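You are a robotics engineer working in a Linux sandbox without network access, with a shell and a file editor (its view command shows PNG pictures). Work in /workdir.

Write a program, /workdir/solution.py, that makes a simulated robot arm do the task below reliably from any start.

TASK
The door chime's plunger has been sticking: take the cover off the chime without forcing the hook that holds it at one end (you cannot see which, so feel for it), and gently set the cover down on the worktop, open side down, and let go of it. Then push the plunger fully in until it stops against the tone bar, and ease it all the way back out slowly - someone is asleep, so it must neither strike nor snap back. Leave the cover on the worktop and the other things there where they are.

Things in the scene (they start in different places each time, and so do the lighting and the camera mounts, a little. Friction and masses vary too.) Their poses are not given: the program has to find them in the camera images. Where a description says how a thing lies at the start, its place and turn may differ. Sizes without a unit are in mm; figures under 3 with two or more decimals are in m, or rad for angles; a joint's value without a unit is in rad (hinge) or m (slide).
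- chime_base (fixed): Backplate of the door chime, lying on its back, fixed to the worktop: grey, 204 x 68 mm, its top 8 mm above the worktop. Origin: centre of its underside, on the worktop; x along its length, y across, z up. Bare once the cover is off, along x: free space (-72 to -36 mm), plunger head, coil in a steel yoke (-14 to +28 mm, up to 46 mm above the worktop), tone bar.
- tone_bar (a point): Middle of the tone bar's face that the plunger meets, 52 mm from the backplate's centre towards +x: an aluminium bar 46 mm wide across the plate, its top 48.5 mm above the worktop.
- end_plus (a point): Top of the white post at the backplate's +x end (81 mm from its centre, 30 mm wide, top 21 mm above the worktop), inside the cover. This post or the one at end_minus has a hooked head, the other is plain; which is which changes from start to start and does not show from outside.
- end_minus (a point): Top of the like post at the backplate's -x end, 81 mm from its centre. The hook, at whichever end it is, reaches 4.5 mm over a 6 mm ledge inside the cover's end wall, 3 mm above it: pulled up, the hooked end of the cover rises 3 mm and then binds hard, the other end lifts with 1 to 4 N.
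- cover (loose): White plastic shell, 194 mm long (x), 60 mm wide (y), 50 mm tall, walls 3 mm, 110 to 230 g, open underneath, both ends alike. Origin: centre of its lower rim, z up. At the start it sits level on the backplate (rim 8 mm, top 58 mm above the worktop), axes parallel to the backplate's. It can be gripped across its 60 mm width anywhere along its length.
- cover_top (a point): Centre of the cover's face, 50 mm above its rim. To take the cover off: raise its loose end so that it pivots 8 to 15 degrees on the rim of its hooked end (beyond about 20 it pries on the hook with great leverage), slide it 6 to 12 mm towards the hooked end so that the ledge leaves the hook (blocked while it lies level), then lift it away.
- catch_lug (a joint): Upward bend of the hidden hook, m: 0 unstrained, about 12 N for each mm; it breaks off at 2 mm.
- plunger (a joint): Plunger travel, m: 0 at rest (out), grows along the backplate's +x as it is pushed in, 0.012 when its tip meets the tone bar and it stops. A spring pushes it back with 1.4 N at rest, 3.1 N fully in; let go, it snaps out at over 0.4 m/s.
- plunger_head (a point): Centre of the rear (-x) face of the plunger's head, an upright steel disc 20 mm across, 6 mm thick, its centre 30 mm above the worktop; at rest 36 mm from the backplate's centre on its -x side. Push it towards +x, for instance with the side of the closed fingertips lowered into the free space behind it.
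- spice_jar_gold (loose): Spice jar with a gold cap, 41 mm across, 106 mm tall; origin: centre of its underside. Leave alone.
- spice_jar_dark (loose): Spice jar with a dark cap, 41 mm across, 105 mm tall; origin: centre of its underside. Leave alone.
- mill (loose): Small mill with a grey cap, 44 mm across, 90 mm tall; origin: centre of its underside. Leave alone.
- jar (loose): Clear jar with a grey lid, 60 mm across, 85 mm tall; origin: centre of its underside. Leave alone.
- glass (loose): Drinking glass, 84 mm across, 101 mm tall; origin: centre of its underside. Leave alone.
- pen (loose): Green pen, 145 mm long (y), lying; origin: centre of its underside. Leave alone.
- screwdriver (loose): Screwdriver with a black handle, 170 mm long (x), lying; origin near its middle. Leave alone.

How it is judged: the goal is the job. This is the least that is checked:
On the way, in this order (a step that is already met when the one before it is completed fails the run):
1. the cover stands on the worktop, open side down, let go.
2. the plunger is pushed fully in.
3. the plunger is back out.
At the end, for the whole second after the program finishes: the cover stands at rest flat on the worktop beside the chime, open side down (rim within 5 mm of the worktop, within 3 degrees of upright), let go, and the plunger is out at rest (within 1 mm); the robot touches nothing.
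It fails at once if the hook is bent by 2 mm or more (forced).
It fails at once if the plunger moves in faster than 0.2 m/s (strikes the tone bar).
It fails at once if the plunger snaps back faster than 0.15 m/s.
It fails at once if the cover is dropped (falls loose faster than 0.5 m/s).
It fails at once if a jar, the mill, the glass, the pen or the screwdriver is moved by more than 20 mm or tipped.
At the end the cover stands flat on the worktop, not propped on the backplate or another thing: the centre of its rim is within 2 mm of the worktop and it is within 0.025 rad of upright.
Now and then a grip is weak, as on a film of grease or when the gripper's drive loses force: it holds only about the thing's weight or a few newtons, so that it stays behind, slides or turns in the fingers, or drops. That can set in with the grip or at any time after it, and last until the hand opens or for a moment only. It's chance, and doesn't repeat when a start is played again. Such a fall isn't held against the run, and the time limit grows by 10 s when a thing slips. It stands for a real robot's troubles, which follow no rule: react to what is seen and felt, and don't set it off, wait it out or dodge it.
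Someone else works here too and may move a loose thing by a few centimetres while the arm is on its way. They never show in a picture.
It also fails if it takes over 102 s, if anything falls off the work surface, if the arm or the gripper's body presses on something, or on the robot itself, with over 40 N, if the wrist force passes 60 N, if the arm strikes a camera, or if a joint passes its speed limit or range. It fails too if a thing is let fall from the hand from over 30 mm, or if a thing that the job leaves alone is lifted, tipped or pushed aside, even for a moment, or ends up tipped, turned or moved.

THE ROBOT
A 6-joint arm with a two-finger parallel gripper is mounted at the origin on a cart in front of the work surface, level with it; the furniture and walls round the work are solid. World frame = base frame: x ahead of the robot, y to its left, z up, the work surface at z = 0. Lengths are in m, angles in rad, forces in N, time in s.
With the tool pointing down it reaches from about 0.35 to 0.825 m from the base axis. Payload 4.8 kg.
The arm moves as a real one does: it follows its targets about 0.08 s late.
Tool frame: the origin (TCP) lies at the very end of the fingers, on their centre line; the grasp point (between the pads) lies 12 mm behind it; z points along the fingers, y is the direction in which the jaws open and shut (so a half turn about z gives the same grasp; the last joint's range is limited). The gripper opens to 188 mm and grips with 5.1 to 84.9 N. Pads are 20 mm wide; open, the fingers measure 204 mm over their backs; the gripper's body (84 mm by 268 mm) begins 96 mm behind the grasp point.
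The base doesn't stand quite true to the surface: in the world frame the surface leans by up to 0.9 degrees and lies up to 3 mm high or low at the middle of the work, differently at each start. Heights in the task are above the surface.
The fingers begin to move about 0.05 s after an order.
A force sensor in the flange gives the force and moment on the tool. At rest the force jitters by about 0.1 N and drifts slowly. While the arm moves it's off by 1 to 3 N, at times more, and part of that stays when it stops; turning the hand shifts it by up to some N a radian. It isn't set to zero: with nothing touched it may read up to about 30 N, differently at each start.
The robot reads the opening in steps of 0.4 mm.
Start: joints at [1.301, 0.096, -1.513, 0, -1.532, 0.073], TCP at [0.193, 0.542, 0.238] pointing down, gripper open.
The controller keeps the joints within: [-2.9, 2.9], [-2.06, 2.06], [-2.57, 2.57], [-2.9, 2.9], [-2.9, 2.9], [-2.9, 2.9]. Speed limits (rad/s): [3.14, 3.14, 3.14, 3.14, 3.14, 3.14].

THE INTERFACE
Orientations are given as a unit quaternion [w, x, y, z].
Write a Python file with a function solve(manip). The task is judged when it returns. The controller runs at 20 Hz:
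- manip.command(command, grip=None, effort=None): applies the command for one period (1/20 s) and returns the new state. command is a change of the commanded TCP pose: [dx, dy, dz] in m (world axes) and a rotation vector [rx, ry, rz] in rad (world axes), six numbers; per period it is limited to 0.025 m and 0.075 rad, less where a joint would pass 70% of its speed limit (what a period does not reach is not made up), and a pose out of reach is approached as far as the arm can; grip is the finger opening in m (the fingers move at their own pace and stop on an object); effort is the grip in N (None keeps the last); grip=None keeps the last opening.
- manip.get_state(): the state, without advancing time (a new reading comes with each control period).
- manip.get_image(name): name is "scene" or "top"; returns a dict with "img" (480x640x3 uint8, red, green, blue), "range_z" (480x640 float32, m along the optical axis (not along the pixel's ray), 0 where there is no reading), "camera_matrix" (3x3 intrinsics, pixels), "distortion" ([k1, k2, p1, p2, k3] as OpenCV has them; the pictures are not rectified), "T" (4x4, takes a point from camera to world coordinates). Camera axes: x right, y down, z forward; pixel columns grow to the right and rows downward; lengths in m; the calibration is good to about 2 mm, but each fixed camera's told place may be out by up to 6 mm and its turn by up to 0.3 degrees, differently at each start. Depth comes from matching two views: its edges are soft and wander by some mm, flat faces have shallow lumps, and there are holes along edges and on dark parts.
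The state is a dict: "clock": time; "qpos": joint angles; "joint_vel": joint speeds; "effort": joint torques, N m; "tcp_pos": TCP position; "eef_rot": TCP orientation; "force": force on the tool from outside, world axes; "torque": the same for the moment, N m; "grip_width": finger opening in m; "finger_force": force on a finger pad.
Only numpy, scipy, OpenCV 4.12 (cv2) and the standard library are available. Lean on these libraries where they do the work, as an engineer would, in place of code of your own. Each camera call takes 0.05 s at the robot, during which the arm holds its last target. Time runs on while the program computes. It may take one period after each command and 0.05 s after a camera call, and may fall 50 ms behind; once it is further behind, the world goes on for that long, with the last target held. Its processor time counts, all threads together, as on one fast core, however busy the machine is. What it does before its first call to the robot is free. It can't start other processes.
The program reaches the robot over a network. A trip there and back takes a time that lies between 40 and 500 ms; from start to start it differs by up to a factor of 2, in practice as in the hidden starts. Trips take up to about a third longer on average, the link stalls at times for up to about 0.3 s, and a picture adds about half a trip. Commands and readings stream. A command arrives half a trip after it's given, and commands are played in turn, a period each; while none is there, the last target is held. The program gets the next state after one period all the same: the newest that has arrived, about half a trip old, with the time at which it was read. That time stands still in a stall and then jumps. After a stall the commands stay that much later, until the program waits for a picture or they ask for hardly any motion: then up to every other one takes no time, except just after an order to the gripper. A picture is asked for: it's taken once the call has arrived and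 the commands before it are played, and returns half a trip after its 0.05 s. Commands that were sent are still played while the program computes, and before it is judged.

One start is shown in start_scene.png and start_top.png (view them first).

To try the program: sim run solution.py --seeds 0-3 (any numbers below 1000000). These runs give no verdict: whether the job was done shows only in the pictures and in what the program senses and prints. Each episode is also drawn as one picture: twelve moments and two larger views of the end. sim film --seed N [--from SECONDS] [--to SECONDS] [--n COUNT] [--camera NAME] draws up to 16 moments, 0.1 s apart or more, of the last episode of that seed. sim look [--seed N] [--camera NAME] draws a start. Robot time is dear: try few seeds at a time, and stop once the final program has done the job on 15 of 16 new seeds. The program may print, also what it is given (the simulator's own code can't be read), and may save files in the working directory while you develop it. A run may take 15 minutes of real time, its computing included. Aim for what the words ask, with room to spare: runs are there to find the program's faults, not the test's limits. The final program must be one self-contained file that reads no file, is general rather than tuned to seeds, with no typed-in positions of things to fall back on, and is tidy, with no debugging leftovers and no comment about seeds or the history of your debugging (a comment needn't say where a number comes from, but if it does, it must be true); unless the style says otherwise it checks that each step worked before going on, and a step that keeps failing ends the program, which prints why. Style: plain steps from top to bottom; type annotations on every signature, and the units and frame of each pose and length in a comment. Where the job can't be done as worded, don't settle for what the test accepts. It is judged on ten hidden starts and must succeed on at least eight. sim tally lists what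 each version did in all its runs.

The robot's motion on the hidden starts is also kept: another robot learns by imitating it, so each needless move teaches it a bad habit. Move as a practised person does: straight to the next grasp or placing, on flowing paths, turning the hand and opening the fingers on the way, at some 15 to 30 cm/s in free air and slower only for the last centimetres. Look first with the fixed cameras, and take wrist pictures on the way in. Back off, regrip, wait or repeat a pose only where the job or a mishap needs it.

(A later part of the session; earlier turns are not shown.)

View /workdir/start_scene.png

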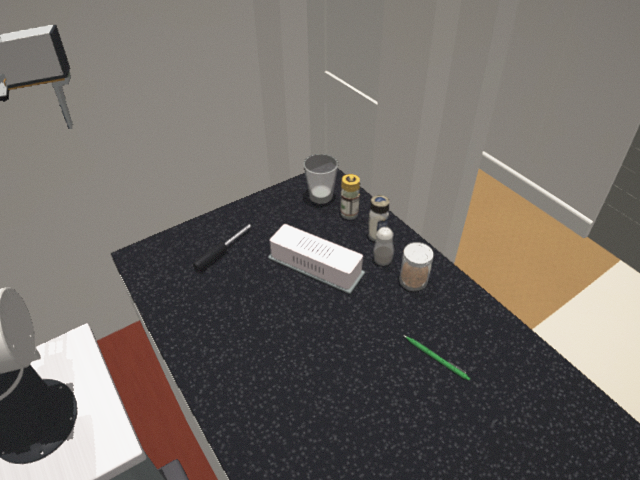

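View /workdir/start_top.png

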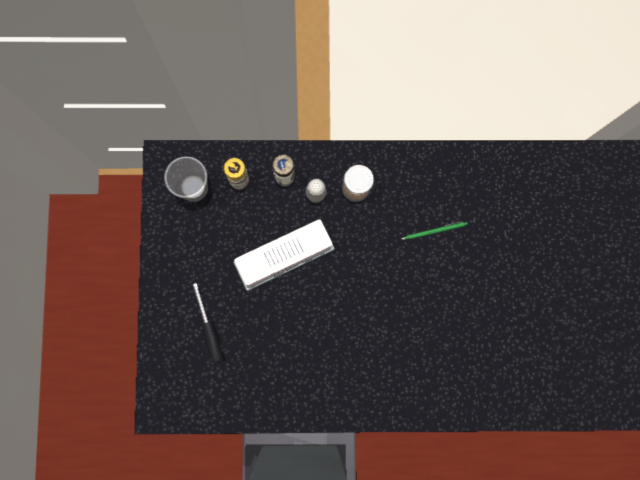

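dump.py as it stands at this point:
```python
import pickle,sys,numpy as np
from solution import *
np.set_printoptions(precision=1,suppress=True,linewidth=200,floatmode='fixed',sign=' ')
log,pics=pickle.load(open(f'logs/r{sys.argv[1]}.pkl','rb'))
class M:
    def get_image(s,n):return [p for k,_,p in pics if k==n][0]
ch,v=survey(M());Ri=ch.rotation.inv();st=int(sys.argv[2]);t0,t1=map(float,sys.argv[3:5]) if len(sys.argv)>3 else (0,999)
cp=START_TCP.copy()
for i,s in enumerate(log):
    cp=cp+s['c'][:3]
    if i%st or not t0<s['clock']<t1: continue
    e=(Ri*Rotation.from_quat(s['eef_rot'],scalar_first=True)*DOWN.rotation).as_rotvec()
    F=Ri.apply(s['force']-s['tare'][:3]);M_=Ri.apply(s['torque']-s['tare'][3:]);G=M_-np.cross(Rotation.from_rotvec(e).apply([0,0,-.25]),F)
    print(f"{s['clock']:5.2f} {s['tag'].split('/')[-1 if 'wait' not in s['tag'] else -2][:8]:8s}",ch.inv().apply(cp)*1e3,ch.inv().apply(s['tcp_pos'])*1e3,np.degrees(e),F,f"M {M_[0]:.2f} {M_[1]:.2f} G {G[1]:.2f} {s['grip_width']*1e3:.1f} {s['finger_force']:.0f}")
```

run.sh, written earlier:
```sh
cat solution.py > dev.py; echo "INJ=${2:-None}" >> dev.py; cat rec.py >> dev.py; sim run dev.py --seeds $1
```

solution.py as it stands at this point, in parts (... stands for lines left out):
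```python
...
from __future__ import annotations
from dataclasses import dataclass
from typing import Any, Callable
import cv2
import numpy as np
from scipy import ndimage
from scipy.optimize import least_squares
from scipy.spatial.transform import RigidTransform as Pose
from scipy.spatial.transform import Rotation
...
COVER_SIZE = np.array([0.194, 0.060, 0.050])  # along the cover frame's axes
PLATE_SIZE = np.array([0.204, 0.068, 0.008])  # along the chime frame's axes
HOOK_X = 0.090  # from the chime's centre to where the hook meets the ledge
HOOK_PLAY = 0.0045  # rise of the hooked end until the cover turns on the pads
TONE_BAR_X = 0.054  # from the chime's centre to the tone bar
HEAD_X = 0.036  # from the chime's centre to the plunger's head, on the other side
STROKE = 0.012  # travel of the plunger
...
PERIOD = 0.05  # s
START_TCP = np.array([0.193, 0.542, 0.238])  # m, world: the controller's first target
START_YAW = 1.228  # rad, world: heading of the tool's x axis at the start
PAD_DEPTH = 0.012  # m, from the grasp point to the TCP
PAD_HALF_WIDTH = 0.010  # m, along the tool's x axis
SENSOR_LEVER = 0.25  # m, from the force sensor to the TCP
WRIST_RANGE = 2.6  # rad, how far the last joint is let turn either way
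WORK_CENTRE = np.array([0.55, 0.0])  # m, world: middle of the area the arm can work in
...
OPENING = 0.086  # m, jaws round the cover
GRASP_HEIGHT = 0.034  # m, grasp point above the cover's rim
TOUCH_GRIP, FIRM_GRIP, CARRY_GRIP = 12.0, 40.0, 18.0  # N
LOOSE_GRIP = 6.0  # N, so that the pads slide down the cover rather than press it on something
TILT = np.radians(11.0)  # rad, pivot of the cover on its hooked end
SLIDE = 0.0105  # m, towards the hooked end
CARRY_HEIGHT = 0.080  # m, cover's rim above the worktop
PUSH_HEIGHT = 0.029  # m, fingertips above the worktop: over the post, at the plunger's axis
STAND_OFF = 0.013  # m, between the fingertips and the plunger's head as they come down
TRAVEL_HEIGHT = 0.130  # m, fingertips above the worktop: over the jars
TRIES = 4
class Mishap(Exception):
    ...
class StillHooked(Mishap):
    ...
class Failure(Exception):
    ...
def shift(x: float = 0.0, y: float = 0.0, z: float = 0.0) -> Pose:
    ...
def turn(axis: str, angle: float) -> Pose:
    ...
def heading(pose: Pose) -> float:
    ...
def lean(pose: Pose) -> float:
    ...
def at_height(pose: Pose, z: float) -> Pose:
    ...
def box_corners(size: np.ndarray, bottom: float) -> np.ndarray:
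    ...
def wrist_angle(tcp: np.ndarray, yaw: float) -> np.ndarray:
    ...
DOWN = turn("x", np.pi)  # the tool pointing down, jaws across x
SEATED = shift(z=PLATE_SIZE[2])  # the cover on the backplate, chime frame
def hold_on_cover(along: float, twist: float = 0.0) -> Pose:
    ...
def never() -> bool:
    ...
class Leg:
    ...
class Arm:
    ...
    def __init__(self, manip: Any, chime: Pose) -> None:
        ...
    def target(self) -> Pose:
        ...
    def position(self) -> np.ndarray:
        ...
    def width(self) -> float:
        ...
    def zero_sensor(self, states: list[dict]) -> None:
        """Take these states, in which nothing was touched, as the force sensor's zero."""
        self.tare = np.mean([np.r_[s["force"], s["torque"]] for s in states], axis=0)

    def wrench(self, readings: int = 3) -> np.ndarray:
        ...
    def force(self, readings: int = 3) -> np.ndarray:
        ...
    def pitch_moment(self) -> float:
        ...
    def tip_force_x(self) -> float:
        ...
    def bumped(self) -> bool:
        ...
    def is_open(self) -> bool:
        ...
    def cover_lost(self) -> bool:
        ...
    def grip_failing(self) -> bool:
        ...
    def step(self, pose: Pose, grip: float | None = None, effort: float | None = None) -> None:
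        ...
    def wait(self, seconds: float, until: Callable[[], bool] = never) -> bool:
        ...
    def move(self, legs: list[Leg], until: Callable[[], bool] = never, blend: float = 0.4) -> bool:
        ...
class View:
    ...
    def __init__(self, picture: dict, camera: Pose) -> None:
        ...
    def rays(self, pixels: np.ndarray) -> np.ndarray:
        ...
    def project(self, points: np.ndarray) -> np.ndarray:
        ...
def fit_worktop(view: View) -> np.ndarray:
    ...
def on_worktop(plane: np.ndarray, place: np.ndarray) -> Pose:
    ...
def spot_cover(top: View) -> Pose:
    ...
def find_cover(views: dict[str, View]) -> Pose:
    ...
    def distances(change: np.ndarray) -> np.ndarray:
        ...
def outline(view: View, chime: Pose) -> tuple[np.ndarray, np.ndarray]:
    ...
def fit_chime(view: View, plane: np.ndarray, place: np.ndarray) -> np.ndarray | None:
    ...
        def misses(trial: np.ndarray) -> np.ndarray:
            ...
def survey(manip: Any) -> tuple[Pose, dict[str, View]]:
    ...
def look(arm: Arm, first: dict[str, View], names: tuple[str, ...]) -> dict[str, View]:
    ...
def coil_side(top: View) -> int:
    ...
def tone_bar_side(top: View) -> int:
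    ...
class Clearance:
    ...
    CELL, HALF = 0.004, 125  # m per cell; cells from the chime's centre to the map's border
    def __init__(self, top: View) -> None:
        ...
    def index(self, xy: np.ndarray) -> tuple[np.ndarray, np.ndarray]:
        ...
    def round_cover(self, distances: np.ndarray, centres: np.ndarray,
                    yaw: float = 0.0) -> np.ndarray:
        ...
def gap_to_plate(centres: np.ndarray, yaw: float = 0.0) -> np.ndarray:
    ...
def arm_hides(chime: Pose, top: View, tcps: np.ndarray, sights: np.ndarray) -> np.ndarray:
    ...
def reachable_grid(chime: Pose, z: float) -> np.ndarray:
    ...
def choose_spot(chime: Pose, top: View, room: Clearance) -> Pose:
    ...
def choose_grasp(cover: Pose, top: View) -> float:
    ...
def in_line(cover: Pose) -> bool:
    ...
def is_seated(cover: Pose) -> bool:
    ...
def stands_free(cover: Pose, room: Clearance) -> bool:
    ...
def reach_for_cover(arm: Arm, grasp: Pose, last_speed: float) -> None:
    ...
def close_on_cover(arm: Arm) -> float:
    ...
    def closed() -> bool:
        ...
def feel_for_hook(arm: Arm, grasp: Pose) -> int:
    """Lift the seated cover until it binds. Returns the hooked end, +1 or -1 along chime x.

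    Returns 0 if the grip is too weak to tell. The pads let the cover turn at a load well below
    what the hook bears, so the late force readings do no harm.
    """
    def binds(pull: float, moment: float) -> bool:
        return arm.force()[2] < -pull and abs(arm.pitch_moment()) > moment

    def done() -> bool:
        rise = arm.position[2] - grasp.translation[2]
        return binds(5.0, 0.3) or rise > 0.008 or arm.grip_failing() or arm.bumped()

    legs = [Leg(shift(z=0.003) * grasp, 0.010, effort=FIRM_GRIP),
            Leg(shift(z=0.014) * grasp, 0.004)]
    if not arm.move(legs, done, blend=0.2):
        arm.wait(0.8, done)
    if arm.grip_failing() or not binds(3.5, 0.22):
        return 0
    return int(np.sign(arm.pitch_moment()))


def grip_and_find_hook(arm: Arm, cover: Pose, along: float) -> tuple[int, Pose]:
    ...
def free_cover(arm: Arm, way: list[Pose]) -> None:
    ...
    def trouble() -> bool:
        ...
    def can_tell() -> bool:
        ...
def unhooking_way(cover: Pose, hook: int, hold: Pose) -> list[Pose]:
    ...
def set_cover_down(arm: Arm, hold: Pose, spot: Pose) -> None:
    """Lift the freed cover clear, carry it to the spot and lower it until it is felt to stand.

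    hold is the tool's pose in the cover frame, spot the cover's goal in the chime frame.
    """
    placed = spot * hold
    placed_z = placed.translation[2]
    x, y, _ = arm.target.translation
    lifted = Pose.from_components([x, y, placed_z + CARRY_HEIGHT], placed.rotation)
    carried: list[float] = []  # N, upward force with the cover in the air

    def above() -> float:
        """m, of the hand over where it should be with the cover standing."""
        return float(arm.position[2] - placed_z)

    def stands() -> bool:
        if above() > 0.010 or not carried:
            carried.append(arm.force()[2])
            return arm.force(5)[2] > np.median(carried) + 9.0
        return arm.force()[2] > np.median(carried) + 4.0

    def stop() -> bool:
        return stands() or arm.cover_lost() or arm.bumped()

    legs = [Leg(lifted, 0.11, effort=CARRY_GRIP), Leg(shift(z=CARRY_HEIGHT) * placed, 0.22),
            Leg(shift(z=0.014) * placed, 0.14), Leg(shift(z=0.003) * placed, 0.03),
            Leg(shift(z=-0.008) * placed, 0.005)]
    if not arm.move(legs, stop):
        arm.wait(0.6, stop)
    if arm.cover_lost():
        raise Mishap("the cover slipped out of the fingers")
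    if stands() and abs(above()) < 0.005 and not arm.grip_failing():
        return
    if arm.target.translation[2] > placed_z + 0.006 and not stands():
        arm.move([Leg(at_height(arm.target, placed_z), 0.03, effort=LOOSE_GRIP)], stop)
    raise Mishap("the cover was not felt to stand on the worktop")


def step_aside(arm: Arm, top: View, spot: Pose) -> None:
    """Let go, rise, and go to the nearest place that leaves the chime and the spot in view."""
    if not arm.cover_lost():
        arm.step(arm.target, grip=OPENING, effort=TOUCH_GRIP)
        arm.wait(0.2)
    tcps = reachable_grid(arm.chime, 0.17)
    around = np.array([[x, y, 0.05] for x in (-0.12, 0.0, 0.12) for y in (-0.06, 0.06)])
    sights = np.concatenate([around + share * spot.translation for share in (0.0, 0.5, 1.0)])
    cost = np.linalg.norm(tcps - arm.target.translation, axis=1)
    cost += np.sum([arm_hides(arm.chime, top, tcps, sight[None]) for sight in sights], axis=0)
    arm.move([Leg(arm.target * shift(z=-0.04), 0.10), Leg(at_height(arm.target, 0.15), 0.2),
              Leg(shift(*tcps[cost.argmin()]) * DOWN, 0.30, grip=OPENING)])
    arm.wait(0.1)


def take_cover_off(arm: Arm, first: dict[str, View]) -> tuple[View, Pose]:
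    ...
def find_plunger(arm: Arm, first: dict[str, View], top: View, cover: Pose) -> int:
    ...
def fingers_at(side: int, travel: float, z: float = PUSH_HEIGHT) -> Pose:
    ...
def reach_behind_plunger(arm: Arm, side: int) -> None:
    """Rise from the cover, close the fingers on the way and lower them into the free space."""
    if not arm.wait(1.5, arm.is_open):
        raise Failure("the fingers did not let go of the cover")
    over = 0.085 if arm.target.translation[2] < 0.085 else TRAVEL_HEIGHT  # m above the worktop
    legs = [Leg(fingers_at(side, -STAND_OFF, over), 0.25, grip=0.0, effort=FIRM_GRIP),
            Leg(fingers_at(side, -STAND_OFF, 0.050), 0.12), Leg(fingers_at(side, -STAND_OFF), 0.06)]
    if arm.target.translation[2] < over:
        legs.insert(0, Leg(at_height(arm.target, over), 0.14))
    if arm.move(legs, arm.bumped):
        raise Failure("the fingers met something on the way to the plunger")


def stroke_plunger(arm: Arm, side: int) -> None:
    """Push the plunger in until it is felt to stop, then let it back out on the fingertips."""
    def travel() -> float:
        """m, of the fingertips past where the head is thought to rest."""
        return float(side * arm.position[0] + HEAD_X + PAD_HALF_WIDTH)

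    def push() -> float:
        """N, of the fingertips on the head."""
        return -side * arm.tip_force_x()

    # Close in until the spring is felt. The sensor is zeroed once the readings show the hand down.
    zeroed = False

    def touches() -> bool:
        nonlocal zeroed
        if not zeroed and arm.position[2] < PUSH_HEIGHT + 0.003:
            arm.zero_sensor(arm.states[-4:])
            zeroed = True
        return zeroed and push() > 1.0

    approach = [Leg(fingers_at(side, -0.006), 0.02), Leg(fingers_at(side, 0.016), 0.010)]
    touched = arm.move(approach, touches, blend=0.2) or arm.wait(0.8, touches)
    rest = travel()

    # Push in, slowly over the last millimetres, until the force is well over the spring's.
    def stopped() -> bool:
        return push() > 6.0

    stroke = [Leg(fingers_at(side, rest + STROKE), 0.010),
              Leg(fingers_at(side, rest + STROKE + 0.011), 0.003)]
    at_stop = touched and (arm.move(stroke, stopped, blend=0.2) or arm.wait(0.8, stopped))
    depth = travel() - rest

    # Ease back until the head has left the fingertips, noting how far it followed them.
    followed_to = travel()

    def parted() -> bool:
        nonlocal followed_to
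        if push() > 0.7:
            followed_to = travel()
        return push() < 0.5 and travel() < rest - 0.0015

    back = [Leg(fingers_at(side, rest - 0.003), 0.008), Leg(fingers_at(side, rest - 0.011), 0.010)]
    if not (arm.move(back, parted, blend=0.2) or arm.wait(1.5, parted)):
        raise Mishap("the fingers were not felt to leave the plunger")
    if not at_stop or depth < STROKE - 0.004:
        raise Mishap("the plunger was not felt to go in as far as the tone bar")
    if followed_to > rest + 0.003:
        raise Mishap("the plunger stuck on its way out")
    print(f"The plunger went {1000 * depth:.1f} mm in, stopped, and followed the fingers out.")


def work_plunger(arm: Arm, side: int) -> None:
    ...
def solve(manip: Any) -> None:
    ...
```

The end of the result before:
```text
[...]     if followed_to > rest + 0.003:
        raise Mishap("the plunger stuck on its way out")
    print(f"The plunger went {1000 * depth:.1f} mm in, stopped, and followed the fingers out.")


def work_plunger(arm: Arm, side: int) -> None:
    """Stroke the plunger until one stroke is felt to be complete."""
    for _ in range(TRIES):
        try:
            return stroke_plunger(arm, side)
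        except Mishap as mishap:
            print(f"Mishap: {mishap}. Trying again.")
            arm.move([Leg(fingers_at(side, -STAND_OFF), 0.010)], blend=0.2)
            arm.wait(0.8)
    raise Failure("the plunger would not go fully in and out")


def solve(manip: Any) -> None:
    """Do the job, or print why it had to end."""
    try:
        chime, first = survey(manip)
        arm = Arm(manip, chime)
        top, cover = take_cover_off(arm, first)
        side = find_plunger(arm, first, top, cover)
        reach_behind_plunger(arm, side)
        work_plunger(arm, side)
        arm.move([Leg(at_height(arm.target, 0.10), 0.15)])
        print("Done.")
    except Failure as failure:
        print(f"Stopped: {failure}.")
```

```bash
cd /workdir; python3 - <<'E'
s=open('solution.py').read()
def R(a,b):
    global s
    assert s.count(a)==1,a
    s=s.replace(a,b)
R('''    legs = [Leg(lifted, 0.11, effort=CARRY_GRIP), Leg(shift(z=CARRY_HEIGHT) * placed, 0.22),
            Leg(shift(z=0.014) * placed, 0.14), Leg(shift(z=0.003) * placed, 0.03),''','''    # The slow part begins where the fingertips would meet a cover that had dropped from them.
    legs = [Leg(lifted, 0.11, effort=CARRY_GRIP), Leg(shift(z=CARRY_HEIGHT) * placed, 0.22),
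            Leg(shift(z=0.032) * placed, 0.14), Leg(shift(z=0.003) * placed, 0.022),''')
R("self.tare = np.mean(","self.tare = np.median(")
R('''            Leg(fingers_at(side, -STAND_OFF, 0.050), 0.12), Leg(fingers_at(side, -STAND_OFF), 0.06)]''','''            Leg(fingers_at(side, -STAND_OFF, 0.050), 0.12),
            Leg(fingers_at(side, -STAND_OFF), 0.06)]''')
R('''"""Lift the seated cover until it binds. Returns the hooked end, +1 or -1 along chime x.

    Returns 0 if the grip is too weak to tell. The pads let the cover turn at a load well below
    what the hook bears, so the late force readings do no harm.''','''"""Lift the cover from grasp (TCP, chime frame) until it binds, and return the hooked end.

    That is +1 or -1 along chime x, or 0 if the grip is too weak to tell. The pads let the cover
    turn at a load well below what the hook bears, so the late force readings do no harm.''')
R('''    """Let go, rise, and go to the nearest place that leaves the chime and the spot in view."""''','''    """Let go, rise, and go where the chime and the spot (a cover pose, chime frame) are in view."""''')
R("    # Close in until the spring is felt. The sensor is zeroed once the readings show the hand down.","    # Close in until the spring is felt, zeroing the sensor once the readings show the hand down.")
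open('solution.py','w').write(s)
E
awk 'length>100{print FILENAME": "FNR": "length}' solution.py; sh run.sh 15 "('set_cover_down',30,2)"; sh run.sh 16 "('set_cover_down',27,2)"
```

```text
seed 15: ran (29.2 s, 0.22 s of it while the program computed)
  peaks (forces smoothed over 0.04 s; joint_speed as a share of its limit): {'wrist_N': 28.87, 'joint_speed': 0.22}
  printed:
    The grip is too weak to feel the hook: letting go.
    The hook is at the +x end.
    INJECT 13.1833
    Mishap: the cover slipped out of the fingers. Looking again.
    The cover is seen to stand on the worktop.
    The plunger went 12.2 mm in, stopped, and followed the fingers out.
    Done.
    log 3440
seed 15 drawn, picture: /workdir/pics/film_26_15.png
1 run
seed 16: ran (25.05 s, 0.22 s of it while the program computed)
  peaks (forces smoothed over 0.04 s; joint_speed as a share of its limit): {'wrist_N': 11.38, 'joint_speed': 0.28}
  printed:
    The hook is at the -x end.
    INJECT 10.4917
    Mishap: the cover slipped out of the fingers. Looking again.
    The cover is seen to stand on the worktop.
    The plunger went 11.4 mm in, stopped, and followed the fingers out.
    Done.
    log 36314
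seed 16 drawn, picture: /workdir/pics/film_27_16.png
1 run
```

```bash
cd /workdir; python3 dump.py 3440 2 4 15 | cut -c1-140
```

```text
 4.05 reach_fo [  0.0   0.0  88.1] [  47.8   65.9  143.5] [-0.1  0.3  0.3] [-0.6  0.1  1.1] M -0.01 0.01 G -0.13 86.0 0
 4.16 reach_fo [  0.0   0.0  74.8] [  29.8   42.0  137.4] [-0.2  0.2  0.2] [-0.2 -1.0  0.3] M -0.14 -0.03 G -0.08 86.0 0
 4.27 reach_fo [  0.0   0.0  63.1] [  12.6   23.0  128.9] [-0.2  0.2 -0.1] [-3.4 -1.4  1.2] M -0.14 0.31 G -0.55 86.0 0
 4.40 reach_fo [  0.0   0.0  52.7] [   2.3    8.0  114.8] [-0.2  0.1 -0.1] [-2.1 -1.3  2.2] M -0.06 0.10 G -0.42 86.0 0
 4.51 reach_fo [  0.0   0.0  44.6] [ -0.9   0.9 101.4] [-0.1  0.0 -0.1] [-1.2  0.7 -0.2] M 0.01 0.05 G -0.26 86.0 0
 4.55 reach_fo [  0.0   0.0  38.8] [-0.8 -1.9 97.1] [-0.3 -0.0 -0.1] [-0.2 -0.7  1.5] M -0.07 0.03 G -0.03 86.0 0
 4.70 reach_fo [  0.0   0.0  34.5] [-0.3 -2.2 76.5] [-0.2 -0.1 -0.0] [ 0.8 -0.6  0.9] M 0.02 0.00 G 0.20 86.0 0
 4.78 reach_fo [  0.0   0.0  31.6] [-0.3 -1.6 65.9] [-0.1 -0.0  0.0] [ 0.9 -0.4  0.7] M 0.02 0.00 G 0.23 86.0 0
 4.88 reach_fo [  0.0   0.0  30.2] [-0.3 -1.1 54.9] [-0.1 -0.0  0.0] [ 0.4 -1.2  1.0] M 0.01 0.00 G 0.09 86.0 0
 4.97 close_on [  0.0   0.0  30.0] [-0.3 -0.7 47.4] [-0.0 -0.0  0.0] [-0.5 -0.3  0.5] M 0.01 -0.00 G -0.12 86.0 0
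 5.11 close_on [  0.0   0.0  30.0] [-0.2 -0.6 38.8] [-0.0  0.0  0.0] [-0.6  0.2  1.5] M 0.02 -0.01 G -0.16 86.0 0
 5.20 close_on [  0.0   0.0  30.0] [-0.1 -0.5 34.9] [-0.0  0.0  0.1] [-0.0 -0.2  0.8] M 0.03 -0.02 G -0.02 86.0 0
 5.28 close_on [  0.0   0.0  30.0] [-0.1 -0.4 32.7] [-0.0  0.0  0.1] [-0.5  0.3  0.8] M 0.02 -0.01 G -0.14 86.0 0
 5.35 close_on [  0.0   0.0  30.0] [-0.1 -0.4 31.2] [-0.0  0.0  0.1] [-0.1 -0.4  0.7] M 0.02 0.00 G -0.02 86.0 0
 5.44 close_on [  0.0   0.0  30.0] [-0.1 -0.4 30.6] [-0.0  0.0  0.1] [-0.3  0.5  0.9] M 0.01 -0.01 G -0.10 86.0 0
 5.58 close_on [  0.0   0.0  30.0] [ 0.0 -0.4 30.6] [-0.0  0.0  0.0] [-0.2  0.6  0.8] M 0.01 -0.00 G -0.05 69.1 0
 5.68 close_on [  0.0   0.0  30.0] [ 0.1 -0.4 30.6] [-0.0  0.0  0.1] [-0.3  0.3  0.8] M -0.02 0.01 G -0.07 60.0 12
 5.78 feel_for [ 0.0 -0.0 30.1] [ 0.1 -0.4 30.6] [-0.0  0.0  0.1] [ 0.1  0.0  0.2] M -0.04 0.02 G 0.05 60.0 12
 5.90 feel_for [ 0.0 -0.1 30.6] [ 0.1 -0.4 30.6] [-0.0  0.0  0.0] [ 0.1 -0.0  0.2] M -0.04 0.02 G 0.03 60.0 3
 6.00 grip_and [ 0.0 -0.2 30.4] [ 0.1 -0.4 30.6] [-0.0  0.0  0.0] [-0.0  0.1  0.2] M -0.05 0.02 G 0.02 60.0 3
 6.08 grip_and [ 0.0 -0.3 30.1] [ 0.1 -0.4 30.6] [-0.0  0.0  0.0] [-0.0  0.1  0.2] M -0.05 0.02 G 0.01 60.0 3
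 6.19 grip_and [ 0.0 -0.4 30.0] [ 0.1 -0.4 30.6] [-0.0  0.0  0.0] [-0.1 -0.0  0.0] M -0.05 0.01 G -0.02 60.0 3
 6.31 grip_and [ 0.0 -0.4 30.0] [ 0.1 -0.4 30.6] [-0.0  0.0  0.0] [-0.0 -0.1  0.4] M -0.04 0.02 G 0.02 60.0 3
 6.39 grip_and [ 0.0 -0.4 30.0] [ 0.1 -0.4 30.6] [-0.0  0.0  0.0] [-0.2 -0.0  0.0] M -0.05 0.02 G -0.02 60.0 6
 6.47 grip_and [ 0.0 -0.4 30.0] [ 0.1 -0.4 30.6] [-0.0  0.0  0.0] [-0.1 -0.1  0.1] M -0.05 0.02 G -0.01 60.0 6
 6.57 grip_and [ 0.0 -0.4 30.0] [ 0.1 -0.4 30.6] [-0.0  0.0  0.0] [ 0.1  0.5  2.7] M 0.01 0.01 G 0.04 60.0 12
 6.57 grip_and [ 0.0 -0.4 30.0] [ 0.1 -0.4 30.6] [-0.0  0.0  0.0] [ 0.1  0.5  2.7] M 0.01 0.01 G 0.04 60.0 12
 6.57 grip_and [ 0.0 -0.4 30.0] [ 0.1 -0.4 30.6] [-0.0  0.0  0.0] [ 0.1  0.5  2.7] M 0.01 0.01 G 0.04 60.0 12
 6.89 close_on [ 0.0 -0.4 30.0] [  0.3   0.3  29.9] [ 0.1  0.0  0.1] [ 0.4  0.2  0.2] M -0.00 -0.00 G 0.09 86.0 0
 6.98 close_on [ 0.0 -0.4 30.0] [  0.4   0.3  30.0] [ 0.1  0.0  0.1] [ 0.5 -0.1  0.5] M -0.01 -0.01 G 0.12 86.0 0
 7.08 close_on [ 0.0 -0.4 30.0] [  0.3   0.3  30.0] [ 0.1  0.0  0.1] [ 0.5 -0.4  0.7] M -0.00 -0.00 G 0.12 86.0 0
 7.17 close_on [ 0.0 -0.4 30.0] [-0.1  0.2 29.9] [ 0.1  0.0  0.1] [ 0.0 -0.5  0.3] M 0.01 -0.01 G -0.01 86.0 0
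 7.29 close_on [ 0.0 -0.4 30.0] [-0.5  0.1 30.0] [ 0.1  0.0  0.0] [-0.1 -0.4  0.5] M 0.01 0.00 G -0.02 86.0 0
 7.33 close_on [ 0.0 -0.4 30.0] [-0.5  0.0 30.0] [ 0.1  0.0  0.0] [ 0.0 -0.3  0.3] M -0.00 -0.01 G 0.01 86.0 0
 7.42 close_on [ 0.0 -0.4 30.0] [-0.6  0.0 30.0] [ 0.1  0.0  0.0] [ 0.2 -0.2  0.2] M 0.00 0.00 G 0.05 86.0 0
 7.60 close_on [ 0.0 -0.4 30.0] [-0.7 -0.1 30.0] [ 0.1  0.0 -0.0] [ 0.2 -0.2  0.3] M -0.00 -0.00 G 0.04 60.0 12
 7.68 close_on [ 0.0 -0.4 30.0] [-0.7 -0.1 30.0] [ 0.1  0.0 -0.0] [ 0.2 -0.0  0.5] M -0.01 -0.00 G 0.04 60.0 12
 7.78 feel_for [ 0.0 -0.4 30.3] [-0.7 -0.1 30.0] [ 0.1  0.0 -0.0] [ 0.0  0.3  0.1] M -0.01 0.00 G 0.00 60.0 12
 7.87 feel_for [ 0.0 -0.3 31.0] [-0.7 -0.1 30.0] [ 0.1  0.0 -0.0] [-0.2  0.1  0.2] M -0.01 -0.00 G -0.05 60.0 12
 8.01 feel_for [ 0.0 -0.2 32.0] [-0.7 -0.1 30.0] [ 0.1  0.0 -0.0] [ 0.2  0.3  0.3] M -0.01 0.01 G 0.06 60.0 12
 8.11 feel_for [ 0.0 -0.1 32.8] [-0.7 -0.1 30.0] [ 0.1  0.0 -0.0] [ 0.3  0.4  0.0] M -0.01 0.01 G 0.08 60.0 12
 8.17 feel_for [ 0.0 -0.1 33.4] [-0.7 -0.1 30.0] [ 0.1  0.0 -0.0] [ 0.1  0.1 -0.0] M -0.01 0.01 G 0.05 60.0 40
 8.30 feel_for [ 0.0 -0.1 33.8] [-0.7 -0.1 30.0] [ 0.1  0.0 -0.0] [ 0.1  0.3  0.2] M -0.02 0.00 G 0.03 60.0 40
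 8.38 feel_for [ 0.0 -0.1 34.2] [-0.7 -0.1 30.0] [ 0.1  0.0 -0.0] [-0.1  0.3 -0.5] M -0.01 0.03 G 0.02 60.0 40
 8.47 feel_for [ 0.0 -0.1 34.6] [-0.6 -0.3 30.2] [ 0.1  0.0 -0.0] [ 0.2 -0.3 -1.2] M -0.01 -0.01 G 0.03 60.0 40
 8.59 feel_for [ 0.0 -0.1 35.0] [-0.7 -0.0 30.7] [ 0.2  0.1 -0.0] [ 0.2  0.2 -1.7] M 0.01 0.00 G 0.06 60.0 40
 8.71 feel_for [ 0.0 -0.1 35.4] [-0.8  0.2 31.2] [ 0.2  0.1 -0.0] [ 0.5  0.2 -2.0] M -0.02 0.00 G 0.14 60.0 40
 8.78 feel_for [ 0.0 -0.1 35.8] [-0.7  0.0 32.1] [ 0.2  0.1 -0.0] [ 0.0  0.0 -1.6] M -0.00 0.00 G 0.01 60.0 40
 8.91 feel_for [ 0.0 -0.1 36.2] [-0.5 -0.2 33.3] [ 0.1  0.0 -0.0] [ 0.8  0.4 -3.3] M -0.04 0.08 G 0.28 60.0 40
 8.97 feel_for [ 0.0 -0.1 36.6] [-0.5 -0.1 33.6] [ 0.1  0.0 -0.1] [ 1.2  0.2 -4.6] M -0.05 0.09 G 0.40 60.0 40
 9.09 feel_for [ 0.0 -0.1 37.0] [-0.6  0.3 34.0] [ 0.1  0.0 -0.3] [ 1.9 -0.2 -6.4] M -0.05 0.12 G 0.58 60.0 40
 9.18 free_cov [ 0.2 -0.1 37.3] [-0.6  0.3 34.3] [ 0.1  0.0 -0.3] [ 2.1 -0.8 -7.5] M -0.21 0.15 G 0.67 60.0 40
 9.18 free_cov [ 0.6 -0.1 38.1] [-0.6  0.3 34.3] [ 0.1  0.0 -0.3] [ 2.1 -0.8 -7.5] M -0.21 0.15 G 0.67 60.0 40
 9.18 free_cov [ 1.3 -0.1 39.4] [-0.6  0.3 34.3] [ 0.1  0.0 -0.3] [ 2.1 -0.8 -7.5] M -0.21 0.15 G 0.67 60.0 40
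 9.49 free_cov [ 2.1 -0.1 41.0] [-0.3  0.1 36.3] [ 0.1  0.0 -0.1] [ 2.1  0.3 -9.5] M -0.10 0.08 G 0.60 60.0 40
 9.60 free_cov [ 2.9 -0.1 42.6] [-0.3  0.1 36.5] [ 0.1 -0.0 -0.1] [  2.6  -0.1 -10.7] M -0.11 0.10 G 0.76 60.0 40
 9.70 free_cov [ 3.8 -0.1 44.2] [-0.3  0.0 36.8] [ 0.1 -0.0 -0.0] [  2.7   0.2 -11.0] M -0.06 0.12 G 0.80 60.0 40
 9.80 free_cov [ 4.6 -0.1 45.8] [-0.2 -0.1 37.3] [ 0.1 -0.0  0.0] [  2.6   0.2 -10.2] M 0.02 0.03 G 0.69 60.0 40
 9.90 free_cov [ 5.5 -0.1 47.3] [-0.3 -0.2 38.3] [ 0.1  0.2  0.1] [  2.6   0.4 -10.4] M 0.07 0.07 G 0.73 60.0 40
10.00 free_cov [ 6.7 -0.1 48.3] [ 0.1 -0.4 40.8] [-0.0  0.9  0.1] [  4.1   0.5 -10.6] M 0.21 -0.15 G 0.91 60.0 40
10.09 free_cov [ 8.1 -0.1 48.9] [ 0.8 -0.4 42.7] [-0.0  1.9  0.1] [ 3.3  1.3 -8.7] M 0.24 -0.21 G 0.69 60.0 40
10.20 free_cov [ 9.8 -0.1 49.0] [ 1.5 -0.4 44.3] [-0.0  3.3  0.0] [ 2.6  1.2 -7.4] M 0.24 -0.18 G 0.58 60.0 40
10.30 free_cov [11.6 -0.1 49.0] [ 2.2 -0.5 45.6] [ 0.0  4.7  0.0] [ 0.9  1.8 -5.1] M 0.21 -0.17 G 0.16 60.0 40
10.41 free_cov [13.4 -0.1 49.0] [ 3.0 -0.9 47.1] [-0.0  6.1  0.0] [ 0.2  0.9 -4.0] M 0.09 -0.08 G 0.08 60.0 40
10.47 free_cov [15.0 -0.1 49.2] [ 3.8 -1.7 47.9] [-0.1  6.7 -0.0] [-0.0  0.5 -2.4] M 0.07 -0.08 G -0.01 60.0 40
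10.56 free_cov [16.1 -0.1 49.9] [ 6.3 -3.7 48.8] [-0.5  7.6 -0.1] [ 1.1  0.4 -1.6] M -0.00 -0.23 G 0.09 60.0 40
10.70 free_cov [16.7 -0.1 51.1] [ 7.4 -2.5 49.9] [-0.3  8.8 -0.2] [-0.3 -0.6 -0.7] M -0.01 -0.21 G -0.26 60.0 40
10.76 free_cov [16.8 -0.1 52.8] [ 8.1 -2.2 50.2] [-0.2  9.1 -0.1] [-0.2 -0.4 -0.2] M -0.02 -0.22 G -0.26 60.0 40
10.85 free_cov [16.8 -0.1 54.6] [ 9.4 -1.9 50.4] [-0.2  9.3 -0.1] [-0.3  0.3  0.9] M -0.01 -0.19 G -0.29 60.0 40
10.94 free_cov [16.8 -0.1 56.4] [10.7 -1.6 50.4] [-0.1  9.4 -0.1] [-0.9  0.5  1.7] M -0.01 -0.18 G -0.46 60.0 40
11.05 free_cov [16.8 -0.1 57.8] [12.3 -1.5 50.3] [-0.1  9.4 -0.0] [-0.9  0.7  2.3] M 0.02 -0.16 G -0.47 60.0 40
11.15 free_cov [16.8 -0.1 58.7] [14.0 -1.4 50.1] [-0.1  9.4 -0.0] [-0.2 -0.0  1.5] M -0.07 -0.38 G -0.48 60.0 40
11.30 free_cov [16.8 -0.1 59.0] [15.6 -0.6 50.3] [-0.0  9.5 -0.1] [-0.3 -0.2 -1.3] M -0.05 -0.33 G -0.35 60.0 40
11.41 free_cov [16.8 -0.1 59.0] [15.7 -0.0 51.0] [ 0.1  9.6 -0.1] [-0.4 -0.2 -2.5] M 0.01 -0.26 G -0.25 60.0 40
11.51 free_cov [16.8 -0.1 59.0] [ 15.7   0.0  52.0] [ 0.1  9.6 -0.0] [-0.4 -0.5 -1.7] M -0.01 -0.26 G -0.29 60.0 40
11.56 free_cov [16.8 -0.1 59.0] [ 15.8   0.2  52.4] [ 0.2  9.6 -0.0] [ 0.4  0.1 -2.1] M -0.01 -0.28 G -0.09 60.0 40
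11.71 free_cov [16.8 -0.1 59.0] [ 16.0   0.3  54.9] [ 0.2  9.6  0.0] [ 0.1  0.2 -2.4] M -0.01 -0.25 G -0.14 60.0 40
11.80 set_cove [16.8 -0.1 59.7] [16.3 -0.1 57.0] [ 0.1  9.5  0.0] [ 0.3 -0.6 -2.2] M -0.00 -0.25 G -0.09 60.0 40
11.88 set_cove [16.8 -0.1 62.7] [16.4 -0.2 58.1] [ 0.1  9.5  0.0] [ 0.1 -0.2 -2.2] M -0.01 -0.25 G -0.14 60.0 40
11.97 set_cove [16.8 -0.1 68.2] [16.5 -0.3 59.0] [ 0.0  9.5  0.0] [ 0.1  0.3 -1.8] M -0.02 -0.25 G -0.16 60.0 40
12.08 set_cove [16.8 -0.1 76.2] [16.6 -0.4 59.3] [ 0.0  9.4  0.0] [ 0.1  0.3 -2.3] M -0.01 -0.25 G -0.14 60.0 40
12.19 set_cove [ 15.4   0.9  85.7] [16.6 -0.4 59.4] [ 0.0  9.4  0.0] [-0.1  0.1 -2.1] M -0.00 -0.25 G -0.20 60.0 40
12.30 set_cove [ 10.1   4.8  93.4] [17.1 -0.2 59.7] [ 0.0  9.3  0.1] [-0.6  0.3 -2.4] M -0.03 -0.19 G -0.24 60.0 18
12.39 set_cove [  0.9  11.5  98.7] [18.3 -0.1 62.2] [ 0.0  8.8  0.2] [ 1.0  0.4 -1.6] M 0.01 -0.25 G 0.06 60.0 18
12.51 set_cove [-12.3  21.2 101.5] [18.5 -1.0 69.1] [-0.1  7.3  0.2] [-0.4  0.6 -2.8] M -0.00 -0.22 G -0.24 60.0 18
12.60 set_cove [-29.2  33.6 102.0] [18.3 -1.7 76.7] [-0.1  5.5  0.1] [ 0.2  1.0 -2.8] M -0.01 -0.14 G -0.04 60.0 18
12.69 set_cove [-47.0  46.6 102.0] [17.4 -1.5 85.2] [-0.2  3.4  0.1] [ 0.8  0.3 -1.8] M 0.00 -0.15 G 0.07 60.0 18
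12.79 set_cove [-64.7  59.6 102.0] [ 13.3   0.6  94.2] [-0.3  1.2  0.1] [ 1.9 -0.2 -2.5] M -0.05 -0.04 G 0.45 60.0 18
12.90 set_cove [-82.5  72.6 102.0] [   4.6    6.4  101.0] [-0.4 -0.5  0.1] [ 0.7 -0.7 -2.1] M -0.03 -0.02 G 0.15 60.0 18
12.98 set_cove [-97.6  83.8 100.0] [ -5.2  13.3 104.2] [-0.4 -1.3  0.1] [ 0.8 -0.5 -1.7] M -0.03 0.02 G 0.20 60.0 18
13.11 set_cove [-108.9   92.0   94.8] [-25.0  27.8 105.8] [-0.4 -1.7  0.1] [-0.1  0.8 -1.5] M -0.01 0.04 G 0.01 60.0 18
13.18 set_cove [-116.1   97.3   86.6] [-38.3  37.7 105.8] [-0.4 -1.7  0.1] [ 0.2 -0.5 -0.5] M 0.04 0.04 G 0.08 60.0 18
13.31 set_cove [-119.5   99.8   75.8] [-60.6  54.2 105.9] [-0.3 -1.7  0.1] [ 0.3 -1.0 -0.8] M 0.01 0.05 G 0.12 60.0 18
13.38 set_cove [-119.7   99.9   65.2] [-72.5  62.9 105.9] [-0.3 -1.7  0.1] [-0.2  0.6 -2.0] M 0.01 0.06 G -0.00 60.0 18
13.47 set_cove [-119.7   99.9   57.0] [-88.4  75.3 105.6] [-0.2 -1.6  0.1] [-0.4  0.6 -1.9] M -0.01 0.12 G 0.00 60.0 18
13.61 set_cove [-119.7   99.9   51.5] [-107.2   91.0  100.1] [ 0.2 -1.5  0.1] [-1.5  1.0 -1.5] M 0.12 0.11 G -0.28 60.0 18
13.69 set_cove [-119.7   99.9   48.6] [-114.2   95.5   93.1] [ 0.1 -1.5  0.1] [-0.9  0.4 -1.8] M 0.03 0.11 G -0.12 60.0 18
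13.78 set_cove [-119.7   99.9   46.4] [-118.7   98.4   83.2] [ 0.0 -1.6  0.0] [-0.3 -0.5 -0.7] M 0.01 0.07 G 0.00 65.7 0
13.89 set_cove [-119.7   99.9   44.2] [-120.4   98.5   72.4] [-0.2 -1.6 -0.0] [-0.3 -0.2 -0.3] M -0.02 0.05 G -0.03 56.2 0
13.97 step_asi [-119.7   99.9   43.6] [-120.3   98.9   64.6] [-0.2 -1.6 -0.1] [ 0.5  1.3 -1.2] M 0.02 0.05 G 0.18 39.7 0
14.07 step_asi [-119.8   99.9   46.4] [-120.5   99.1   56.5] [-0.1 -1.6 -0.1] [ 0.8  0.1 -0.2] M 0.01 0.05 G 0.25 16.0 0
14.19 step_asi [-119.9   99.9   51.4] [-120.7   99.3   50.6] [-0.0 -1.6 -0.1] [-0.2  0.5 -0.3] M 0.01 0.04 G -0.00 1.1 0
14.28 step_asi [-120.1   99.9   58.6] [-120.7   99.0   49.0] [-0.1 -1.6 -0.1] [ 0.3  1.1  7.4] M 0.40 -0.00 G 0.14 0.4 3
14.38 step_asi [-120.3   99.9   68.6] [-120.7   99.0   48.8] [-0.0 -1.6 -0.1] [  0.2   5.9  21.0] M 1.45 0.06 G 0.27 0.4 10
14.48 step_asi [-120.4   99.9   81.4] [-120.6   98.4   48.8] [-0.1 -1.6 -0.1] [-0.1  7.3 28.3] M 1.73 0.10 G 0.27 0.4 14
14.55 step_asi [-120.4   99.9   96.4] [-120.6   98.4   48.8] [-0.1 -1.6 -0.1] [-0.2  7.2 28.1] M 1.72 0.12 G 0.26 0.4 14
14.65 step_asi [-120.7  100.0  113.3] [-120.6   98.4   48.9] [-0.1 -1.6 -0.1] [  0.2   2.2  18.0] M 0.54 0.12 G 0.28 0.4 9
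14.76 step_asi [-126.2  101.8  129.3] [-120.5   98.7   49.5] [-0.1 -1.6 -0.1] [-0.4 -1.9 -2.4] M -0.16 0.01 G -0.12 0.4 0
14.83 step_asi [-138.0  105.6  142.2] [-120.9  101.6   54.5] [ 0.3 -1.5 -0.0] [ 0.5 -0.2 -0.1] M 0.02 0.07 G 0.19 0.4 0
14.96 step_asi [-156.3  111.4  151.2] [-120.6  102.4   69.6] [ 0.4 -1.6  0.0] [ 0.2 -1.7 -0.9] M -0.01 0.04 G 0.10 0.4 0
```

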